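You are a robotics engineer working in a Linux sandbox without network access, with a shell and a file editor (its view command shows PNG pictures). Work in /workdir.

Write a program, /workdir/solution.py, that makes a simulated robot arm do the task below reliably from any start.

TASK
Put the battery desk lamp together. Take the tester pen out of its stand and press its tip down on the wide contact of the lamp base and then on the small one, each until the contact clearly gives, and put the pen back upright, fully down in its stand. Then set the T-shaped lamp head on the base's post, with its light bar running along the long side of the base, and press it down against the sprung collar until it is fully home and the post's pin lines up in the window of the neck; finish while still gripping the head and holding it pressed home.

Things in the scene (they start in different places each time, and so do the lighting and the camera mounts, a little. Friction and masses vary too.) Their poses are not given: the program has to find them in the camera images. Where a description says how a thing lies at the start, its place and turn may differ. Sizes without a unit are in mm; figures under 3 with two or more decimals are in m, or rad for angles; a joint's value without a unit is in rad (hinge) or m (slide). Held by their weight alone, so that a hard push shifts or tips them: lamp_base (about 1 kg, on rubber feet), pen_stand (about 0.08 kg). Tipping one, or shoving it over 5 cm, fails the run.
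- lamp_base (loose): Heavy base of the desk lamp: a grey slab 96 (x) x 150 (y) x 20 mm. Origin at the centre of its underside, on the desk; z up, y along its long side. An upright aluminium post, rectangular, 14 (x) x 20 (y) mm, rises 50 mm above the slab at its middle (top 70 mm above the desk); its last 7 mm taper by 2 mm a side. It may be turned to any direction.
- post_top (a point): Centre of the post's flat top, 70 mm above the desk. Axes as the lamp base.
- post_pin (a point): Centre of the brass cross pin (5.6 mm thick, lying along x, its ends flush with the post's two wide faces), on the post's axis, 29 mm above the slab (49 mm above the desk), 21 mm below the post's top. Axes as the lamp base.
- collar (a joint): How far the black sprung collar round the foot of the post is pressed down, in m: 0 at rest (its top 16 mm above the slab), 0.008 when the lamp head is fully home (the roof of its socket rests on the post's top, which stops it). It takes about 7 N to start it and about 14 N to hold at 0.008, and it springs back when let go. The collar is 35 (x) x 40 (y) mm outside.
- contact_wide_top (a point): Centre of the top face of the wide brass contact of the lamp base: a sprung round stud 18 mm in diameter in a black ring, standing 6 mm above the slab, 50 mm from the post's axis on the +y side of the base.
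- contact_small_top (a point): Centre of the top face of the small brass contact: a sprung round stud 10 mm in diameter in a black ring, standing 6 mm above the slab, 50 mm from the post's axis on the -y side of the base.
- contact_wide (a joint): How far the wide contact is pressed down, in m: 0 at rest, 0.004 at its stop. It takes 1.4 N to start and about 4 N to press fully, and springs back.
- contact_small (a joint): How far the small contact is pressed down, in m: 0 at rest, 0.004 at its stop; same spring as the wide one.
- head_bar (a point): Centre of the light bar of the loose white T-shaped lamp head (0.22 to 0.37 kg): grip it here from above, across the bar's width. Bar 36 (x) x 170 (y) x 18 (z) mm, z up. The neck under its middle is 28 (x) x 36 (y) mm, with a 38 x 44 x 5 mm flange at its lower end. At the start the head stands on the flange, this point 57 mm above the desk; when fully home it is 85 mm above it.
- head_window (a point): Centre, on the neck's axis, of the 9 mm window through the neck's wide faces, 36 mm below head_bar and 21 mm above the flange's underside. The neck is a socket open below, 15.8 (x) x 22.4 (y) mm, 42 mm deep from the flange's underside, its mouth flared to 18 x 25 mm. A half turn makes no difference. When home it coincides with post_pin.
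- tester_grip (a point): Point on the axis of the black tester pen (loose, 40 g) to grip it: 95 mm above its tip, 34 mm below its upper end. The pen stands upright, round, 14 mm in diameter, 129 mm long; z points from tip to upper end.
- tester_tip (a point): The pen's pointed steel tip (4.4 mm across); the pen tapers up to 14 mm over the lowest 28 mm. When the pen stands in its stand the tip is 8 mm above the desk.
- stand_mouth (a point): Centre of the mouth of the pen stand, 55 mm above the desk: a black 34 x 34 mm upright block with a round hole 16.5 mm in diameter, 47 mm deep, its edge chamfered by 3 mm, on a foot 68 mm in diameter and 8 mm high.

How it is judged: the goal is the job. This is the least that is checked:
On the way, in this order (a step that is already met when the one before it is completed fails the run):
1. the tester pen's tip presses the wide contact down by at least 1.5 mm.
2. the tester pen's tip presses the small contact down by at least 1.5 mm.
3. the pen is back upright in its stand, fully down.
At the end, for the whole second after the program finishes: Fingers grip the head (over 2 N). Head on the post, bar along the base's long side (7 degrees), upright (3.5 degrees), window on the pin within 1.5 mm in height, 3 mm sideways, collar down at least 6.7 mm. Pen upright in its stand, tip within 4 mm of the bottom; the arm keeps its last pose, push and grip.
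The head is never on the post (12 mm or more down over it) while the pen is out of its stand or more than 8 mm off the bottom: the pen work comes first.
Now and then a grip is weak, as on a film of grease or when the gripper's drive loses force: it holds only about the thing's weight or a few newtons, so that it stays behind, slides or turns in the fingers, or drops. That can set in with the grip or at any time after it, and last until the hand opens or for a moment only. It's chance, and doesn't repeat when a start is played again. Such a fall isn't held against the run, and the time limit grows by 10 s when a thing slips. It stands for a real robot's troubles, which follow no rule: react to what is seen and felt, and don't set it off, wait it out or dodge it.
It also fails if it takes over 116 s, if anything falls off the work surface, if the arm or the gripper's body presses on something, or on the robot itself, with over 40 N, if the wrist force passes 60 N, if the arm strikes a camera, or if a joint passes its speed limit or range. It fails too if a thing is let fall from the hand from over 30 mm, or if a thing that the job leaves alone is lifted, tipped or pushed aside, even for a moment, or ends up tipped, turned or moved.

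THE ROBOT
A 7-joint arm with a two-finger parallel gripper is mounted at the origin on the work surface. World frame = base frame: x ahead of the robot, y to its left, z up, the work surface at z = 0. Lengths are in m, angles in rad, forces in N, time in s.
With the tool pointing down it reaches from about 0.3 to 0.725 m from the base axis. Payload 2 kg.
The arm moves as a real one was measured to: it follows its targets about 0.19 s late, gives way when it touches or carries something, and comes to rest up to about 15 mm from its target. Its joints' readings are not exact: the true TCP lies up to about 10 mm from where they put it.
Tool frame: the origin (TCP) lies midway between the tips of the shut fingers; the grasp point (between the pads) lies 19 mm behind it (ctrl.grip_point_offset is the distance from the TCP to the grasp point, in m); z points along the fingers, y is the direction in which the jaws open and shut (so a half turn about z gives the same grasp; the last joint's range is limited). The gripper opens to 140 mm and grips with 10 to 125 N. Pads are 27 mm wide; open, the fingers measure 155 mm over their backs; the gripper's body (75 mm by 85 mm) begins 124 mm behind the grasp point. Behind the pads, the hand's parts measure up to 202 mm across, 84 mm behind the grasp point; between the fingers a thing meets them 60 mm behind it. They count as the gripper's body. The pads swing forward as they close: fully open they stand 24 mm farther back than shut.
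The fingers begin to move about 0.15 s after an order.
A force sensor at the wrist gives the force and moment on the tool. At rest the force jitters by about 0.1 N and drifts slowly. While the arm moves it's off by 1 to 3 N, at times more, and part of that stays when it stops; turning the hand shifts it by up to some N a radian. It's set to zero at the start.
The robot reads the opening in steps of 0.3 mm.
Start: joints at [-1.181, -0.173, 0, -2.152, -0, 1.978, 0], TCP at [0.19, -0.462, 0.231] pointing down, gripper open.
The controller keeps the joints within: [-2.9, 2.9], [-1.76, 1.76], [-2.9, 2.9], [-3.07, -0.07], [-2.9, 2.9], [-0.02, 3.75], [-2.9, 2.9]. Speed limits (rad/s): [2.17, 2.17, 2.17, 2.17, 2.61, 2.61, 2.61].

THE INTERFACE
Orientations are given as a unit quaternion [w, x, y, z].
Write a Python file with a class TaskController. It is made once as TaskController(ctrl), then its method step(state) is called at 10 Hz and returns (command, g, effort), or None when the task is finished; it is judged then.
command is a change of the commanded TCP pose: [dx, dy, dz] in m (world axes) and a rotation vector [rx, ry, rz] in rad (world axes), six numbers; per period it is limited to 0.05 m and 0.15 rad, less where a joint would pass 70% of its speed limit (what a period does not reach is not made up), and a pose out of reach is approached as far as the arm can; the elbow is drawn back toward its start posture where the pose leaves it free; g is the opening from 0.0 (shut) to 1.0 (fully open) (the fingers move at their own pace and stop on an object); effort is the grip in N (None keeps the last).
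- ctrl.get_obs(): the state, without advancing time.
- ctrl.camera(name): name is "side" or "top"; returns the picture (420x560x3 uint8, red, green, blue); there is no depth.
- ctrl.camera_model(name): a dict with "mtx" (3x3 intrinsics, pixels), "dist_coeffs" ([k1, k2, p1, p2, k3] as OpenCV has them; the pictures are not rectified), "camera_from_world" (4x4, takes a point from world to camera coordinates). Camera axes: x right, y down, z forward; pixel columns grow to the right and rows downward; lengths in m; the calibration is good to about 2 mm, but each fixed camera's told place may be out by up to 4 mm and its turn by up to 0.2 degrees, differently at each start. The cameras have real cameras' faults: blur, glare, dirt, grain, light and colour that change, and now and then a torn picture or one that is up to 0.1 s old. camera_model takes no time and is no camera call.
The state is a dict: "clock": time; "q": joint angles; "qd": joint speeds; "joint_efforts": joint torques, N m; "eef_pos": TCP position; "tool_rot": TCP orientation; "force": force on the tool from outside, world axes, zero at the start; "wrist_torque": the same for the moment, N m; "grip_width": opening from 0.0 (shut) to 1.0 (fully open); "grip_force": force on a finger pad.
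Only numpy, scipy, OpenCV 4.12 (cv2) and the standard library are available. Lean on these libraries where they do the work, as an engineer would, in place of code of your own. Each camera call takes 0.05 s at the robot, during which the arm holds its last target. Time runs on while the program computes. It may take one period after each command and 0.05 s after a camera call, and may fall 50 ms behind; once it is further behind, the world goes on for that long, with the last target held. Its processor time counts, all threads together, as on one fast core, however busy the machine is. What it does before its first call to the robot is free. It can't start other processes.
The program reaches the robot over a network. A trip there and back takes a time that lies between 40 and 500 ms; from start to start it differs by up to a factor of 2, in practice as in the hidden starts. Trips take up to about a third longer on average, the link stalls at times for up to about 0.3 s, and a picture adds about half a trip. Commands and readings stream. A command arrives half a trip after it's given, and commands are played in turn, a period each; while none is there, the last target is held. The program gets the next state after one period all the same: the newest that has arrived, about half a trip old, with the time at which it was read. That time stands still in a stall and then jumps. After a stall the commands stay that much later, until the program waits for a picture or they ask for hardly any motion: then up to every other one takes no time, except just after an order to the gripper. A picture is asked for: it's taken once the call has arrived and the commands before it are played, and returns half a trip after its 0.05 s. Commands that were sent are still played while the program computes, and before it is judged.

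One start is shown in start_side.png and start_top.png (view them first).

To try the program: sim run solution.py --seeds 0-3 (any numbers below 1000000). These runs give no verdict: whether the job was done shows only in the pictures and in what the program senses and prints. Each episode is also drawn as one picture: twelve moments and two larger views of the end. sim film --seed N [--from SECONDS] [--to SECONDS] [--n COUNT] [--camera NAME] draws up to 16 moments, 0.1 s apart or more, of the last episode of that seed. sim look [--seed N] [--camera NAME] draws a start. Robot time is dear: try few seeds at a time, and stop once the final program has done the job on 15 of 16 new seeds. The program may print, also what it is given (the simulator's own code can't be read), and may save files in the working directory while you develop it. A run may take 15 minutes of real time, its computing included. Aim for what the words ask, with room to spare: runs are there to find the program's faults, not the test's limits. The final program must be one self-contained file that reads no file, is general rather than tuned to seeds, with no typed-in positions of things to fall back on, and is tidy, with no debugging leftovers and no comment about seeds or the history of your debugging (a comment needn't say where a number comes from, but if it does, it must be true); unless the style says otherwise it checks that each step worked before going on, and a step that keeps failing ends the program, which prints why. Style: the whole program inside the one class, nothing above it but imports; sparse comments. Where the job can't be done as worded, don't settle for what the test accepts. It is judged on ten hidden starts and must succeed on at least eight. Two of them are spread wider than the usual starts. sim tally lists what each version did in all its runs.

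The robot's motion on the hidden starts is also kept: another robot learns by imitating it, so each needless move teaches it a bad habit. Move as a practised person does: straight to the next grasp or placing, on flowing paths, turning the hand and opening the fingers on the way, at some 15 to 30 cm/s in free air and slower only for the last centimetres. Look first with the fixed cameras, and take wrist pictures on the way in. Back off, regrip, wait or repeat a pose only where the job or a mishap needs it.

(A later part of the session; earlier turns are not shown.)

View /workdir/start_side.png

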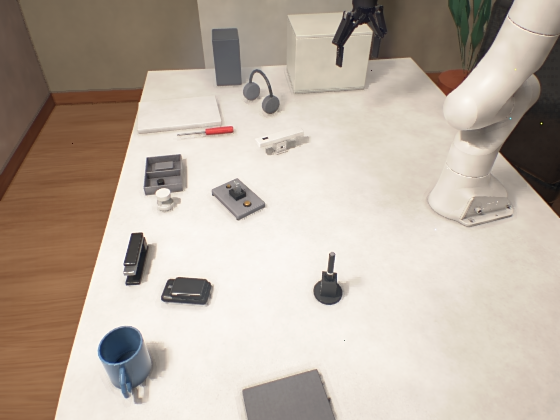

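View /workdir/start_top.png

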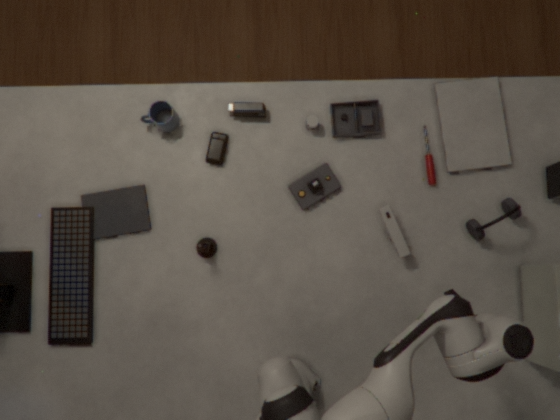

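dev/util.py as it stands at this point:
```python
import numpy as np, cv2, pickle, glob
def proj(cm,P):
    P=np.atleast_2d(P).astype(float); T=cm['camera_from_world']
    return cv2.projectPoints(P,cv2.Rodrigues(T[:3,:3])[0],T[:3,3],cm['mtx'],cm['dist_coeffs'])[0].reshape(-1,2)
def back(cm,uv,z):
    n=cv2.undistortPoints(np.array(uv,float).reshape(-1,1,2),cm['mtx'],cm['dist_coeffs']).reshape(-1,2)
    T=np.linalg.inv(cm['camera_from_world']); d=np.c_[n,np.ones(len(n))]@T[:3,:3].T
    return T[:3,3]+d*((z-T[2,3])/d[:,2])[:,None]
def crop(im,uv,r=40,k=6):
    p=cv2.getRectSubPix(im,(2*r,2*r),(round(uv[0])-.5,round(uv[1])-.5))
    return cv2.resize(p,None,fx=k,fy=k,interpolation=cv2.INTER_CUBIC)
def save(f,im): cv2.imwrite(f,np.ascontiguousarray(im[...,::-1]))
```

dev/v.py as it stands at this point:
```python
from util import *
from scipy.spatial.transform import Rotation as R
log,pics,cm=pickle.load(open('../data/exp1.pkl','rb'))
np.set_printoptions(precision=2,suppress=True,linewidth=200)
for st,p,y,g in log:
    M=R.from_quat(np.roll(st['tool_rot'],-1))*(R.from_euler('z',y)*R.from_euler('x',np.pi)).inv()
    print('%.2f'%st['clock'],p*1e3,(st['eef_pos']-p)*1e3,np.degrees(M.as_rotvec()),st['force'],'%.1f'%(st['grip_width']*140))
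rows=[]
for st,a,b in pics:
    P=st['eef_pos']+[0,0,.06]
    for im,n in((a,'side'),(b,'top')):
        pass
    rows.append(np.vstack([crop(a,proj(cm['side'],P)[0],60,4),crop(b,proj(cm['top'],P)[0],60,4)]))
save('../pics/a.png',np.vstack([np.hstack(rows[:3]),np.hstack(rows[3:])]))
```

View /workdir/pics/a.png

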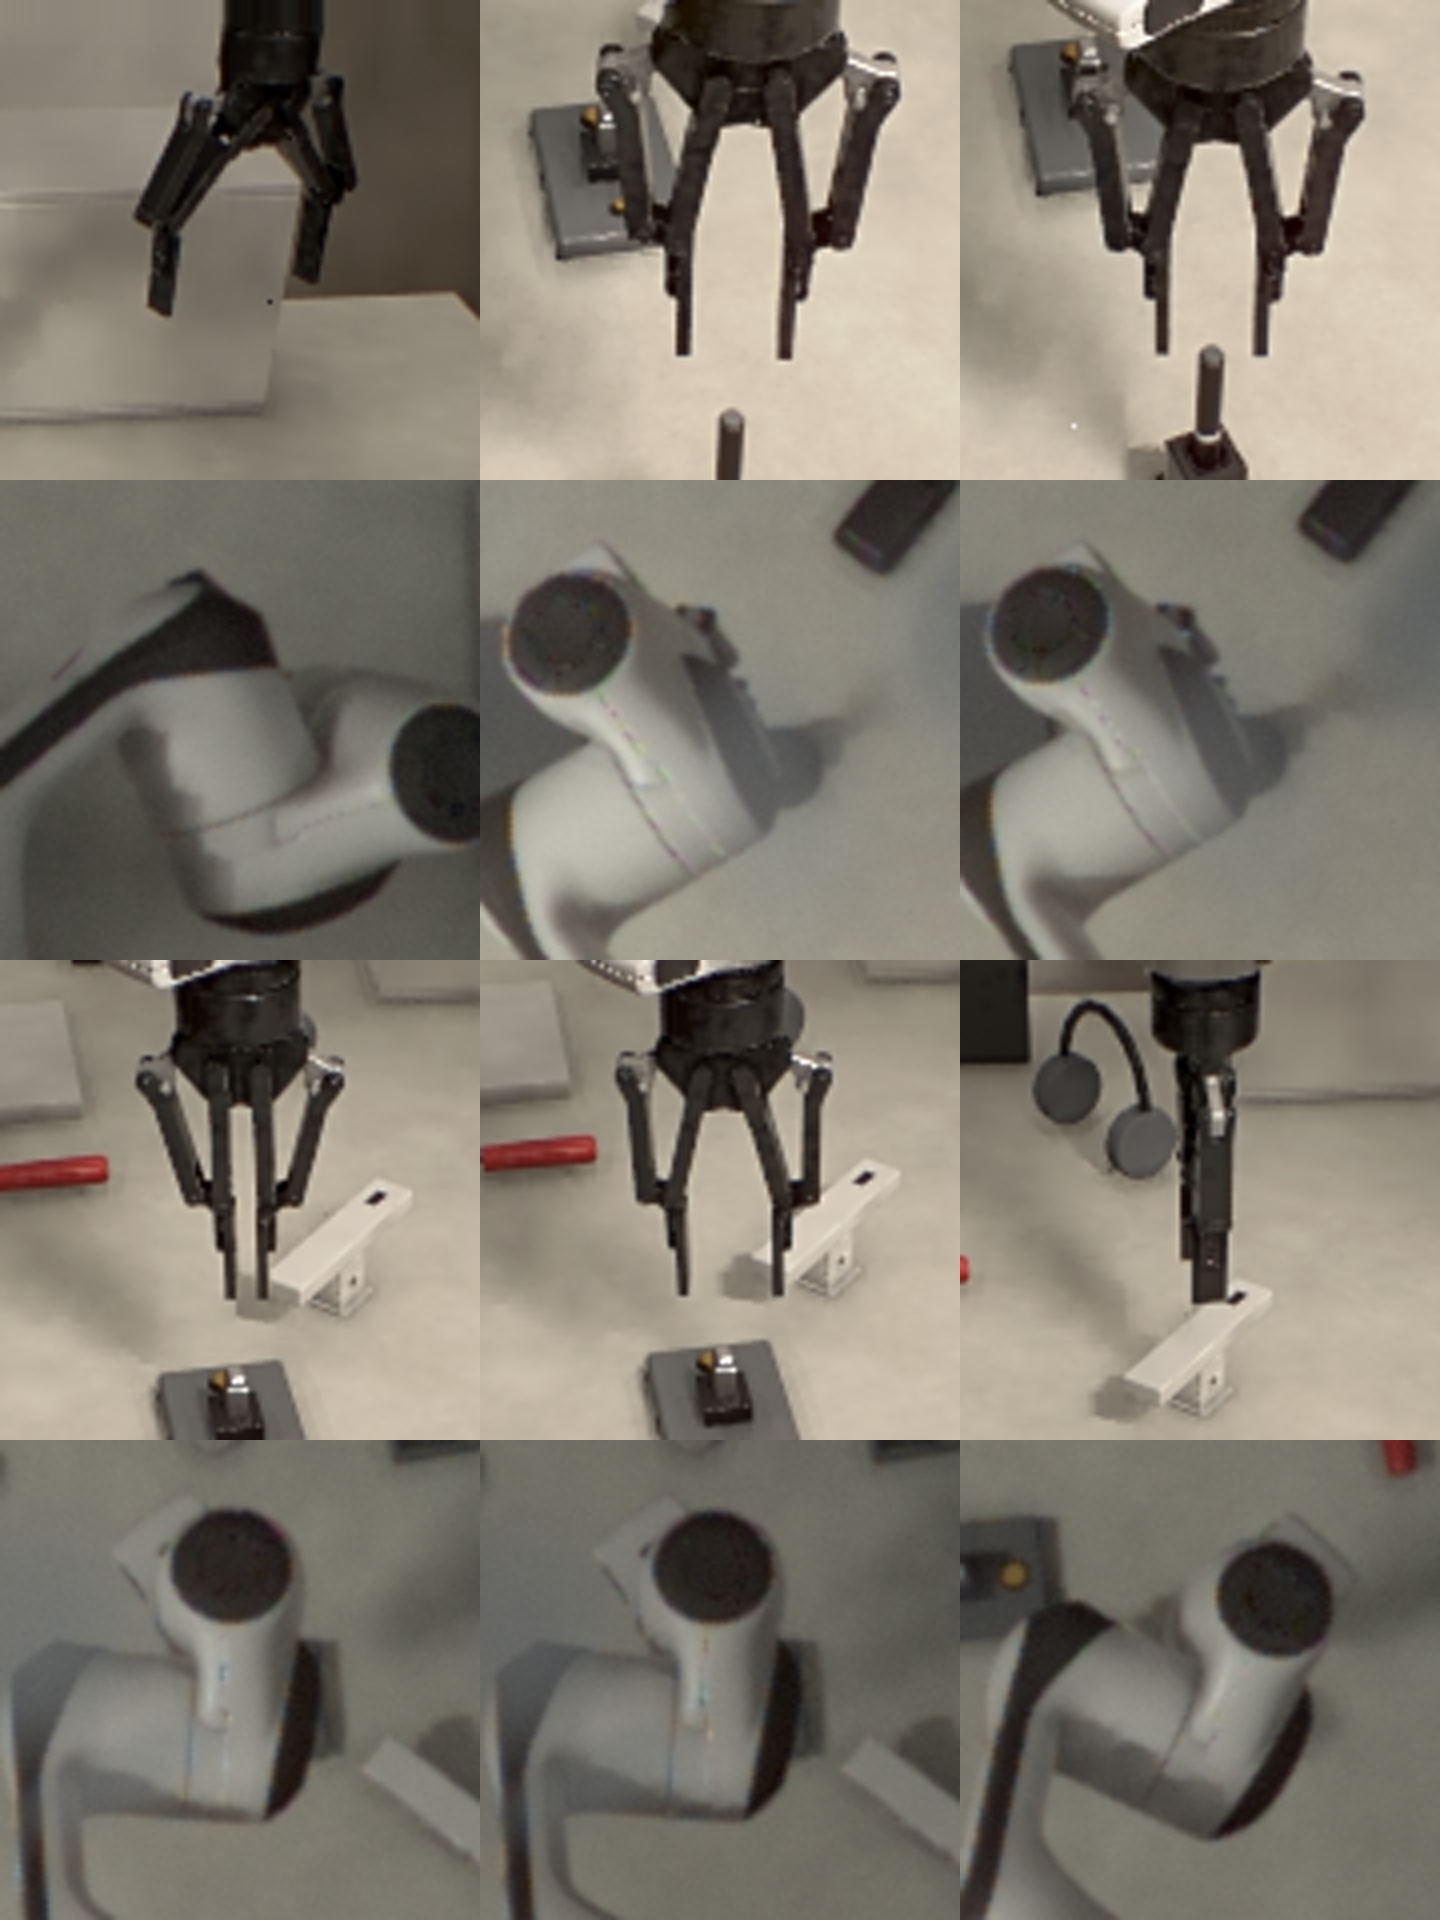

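```bash
cd /workdir; cat > dev/cap.py <<'E'
import numpy as np, pickle, time, os
class TaskController:
    def __init__(s, ctrl):
        s.c=ctrl
    def step(s, st):
        d={'st':st,'im':{'top':[],'side':[]},'cm':{n:s.c.camera_model(n) for n in('top','side')}}
        for n in('top','side'):
            d['im'][n].append(s.c.camera(n))
        tag='%d'%(int(d['im']['top'][0].sum())%1000000)
        pickle.dump(d,open('/workdir/data/cap_%s.pkl'%tag,'wb'))
        print(tag,s.c.get_obs()['clock'])
        return None
E
sim run dev/cap.py --seeds 4-27 | grep -v -e peaks -e printed | paste - - | tee data/tags.txt
cd dev; cat > v.py <<'E'
from util import *
tags=[l.split()[-2] for l in open('../data/tags.txt') if l.startswith('seed')]
ims=[pickle.load(open(f'../data/cap_{t}.pkl','rb'))['im'] for t in tags]
save('../pics/a.png',np.vstack([np.hstack([i['top'][0][80:330,110:490] for i in ims[k:k+4]]) for k in range(0,24,4)]))
save('../pics/b.png',np.vstack([np.hstack([i['side'][0][90:380,100:440] for i in ims[k:k+4]]) for k in range(0,24,4)]))
log,pics,cm=pickle.load(open('../data/exp1.pkl','rb'))
def fk(q):
    T=np.eye(4)
    for (a,d,al),t in zip([(0,.333,0),(0,0,-1),(0,.316,1),(.0825,0,1),(-.0825,.384,-1),(0,0,1),(.088,0,1)],q):
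        ca,sa=np.cos(al*np.pi/2),np.sin(al*np.pi/2);c,s=np.cos(t),np.sin(t)
        T=T@np.array([[c,-s,0,a],[s*ca,c*ca,-sa,-sa*d],[s*sa,c*sa,ca,ca*d],[0,0,0,1]])
    return T
from scipy.spatial.transform import Rotation as R
for st,_,_ in pics:
    T=fk(st['q']); print(st['q'].round(3),(np.linalg.inv(T)@np.r_[st['eef_pos'],1]).round(5),(R.from_matrix(T[:3,:3]).inv()*R.from_quat(np.roll(st['tool_rot'],-1))).as_rotvec().round(4))
E
python3 v.py
```

View /workdir/pics/a.png

View /workdir/pics/b.png

```text
seed 4: ran (2.13 s)	    445724 0.7
seed 5: ran (2.18 s)	    483153 0.7333
seed 6: ran (1.97 s)	    44295 0.575
seed 7: ran (1.86 s)	    381643 0.4833
seed 8: ran (1.94 s)	    826835 0.55
seed 9: ran (1.87 s)	    582084 0.4833
seed 10: ran (2.07 s)	    774462 0.6583
seed 11: ran (1.83 s)	    417520 0.45
seed 12: ran (2.15 s)	    129225 0.725
seed 13: ran (1.84 s)	    45261 0.4667
seed 14: ran (1.81 s)	    263911 0.4417
seed 15: ran (2.1 s)	    663477 0.6833
seed 16: ran (1.82 s)	    566521 0.45
seed 17: ran (2.1 s)	    304307 0.6833
seed 18: ran (1.88 s)	    838003 0.5
seed 19: ran (2.05 s)	    37852 0.65
seed 20: ran (1.96 s)	    698080 0.5667
seed 21: ran (1.96 s)	    166864 0.5667
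seed 22: ran (2.12 s)	    204418 0.6917
seed 23: ran (1.88 s)	    239946 0.5
seed 24: ran (2.06 s)	    484227 0.6417
seed 25: ran (1.87 s)	    621098 0.4917
seed 26: ran (1.86 s)	    266384 0.4833
seed 27: ran (1.95 s)	    591195 0.5583
24 run	
[-1.181 -0.173 -0.    -2.152  0.     1.978 -0.   ] [-0.      -0.       0.35087  1.     ] [ 0.  0. -0.]
[ 0.3    0.111  0.22  -1.91  -0.028  2.03  -0.903] [ 0.      -0.       0.35087  1.     ] [0. 0. 0.]
[ 0.414  0.169  0.102 -1.95  -0.028  2.105 -0.907] [ 0.      -0.       0.35087  1.     ] [0. 0. 0.]
[ 0.027  0.05  -0.118 -2.111 -0.008  2.147 -1.526] [ 0.      -0.       0.35087  1.     ] [0. 0. 0.]
[-0.073  0.077 -0.017 -2.122 -0.008  2.185 -1.526] [0.      0.      0.35087 1.     ] [0. 0. 0.]
[-0.361 -0.007 -0.102 -2.268 -0.008  2.242 -0.474] [ 0.      -0.       0.35087  1.     ] [ 0.  0. -0.]
```

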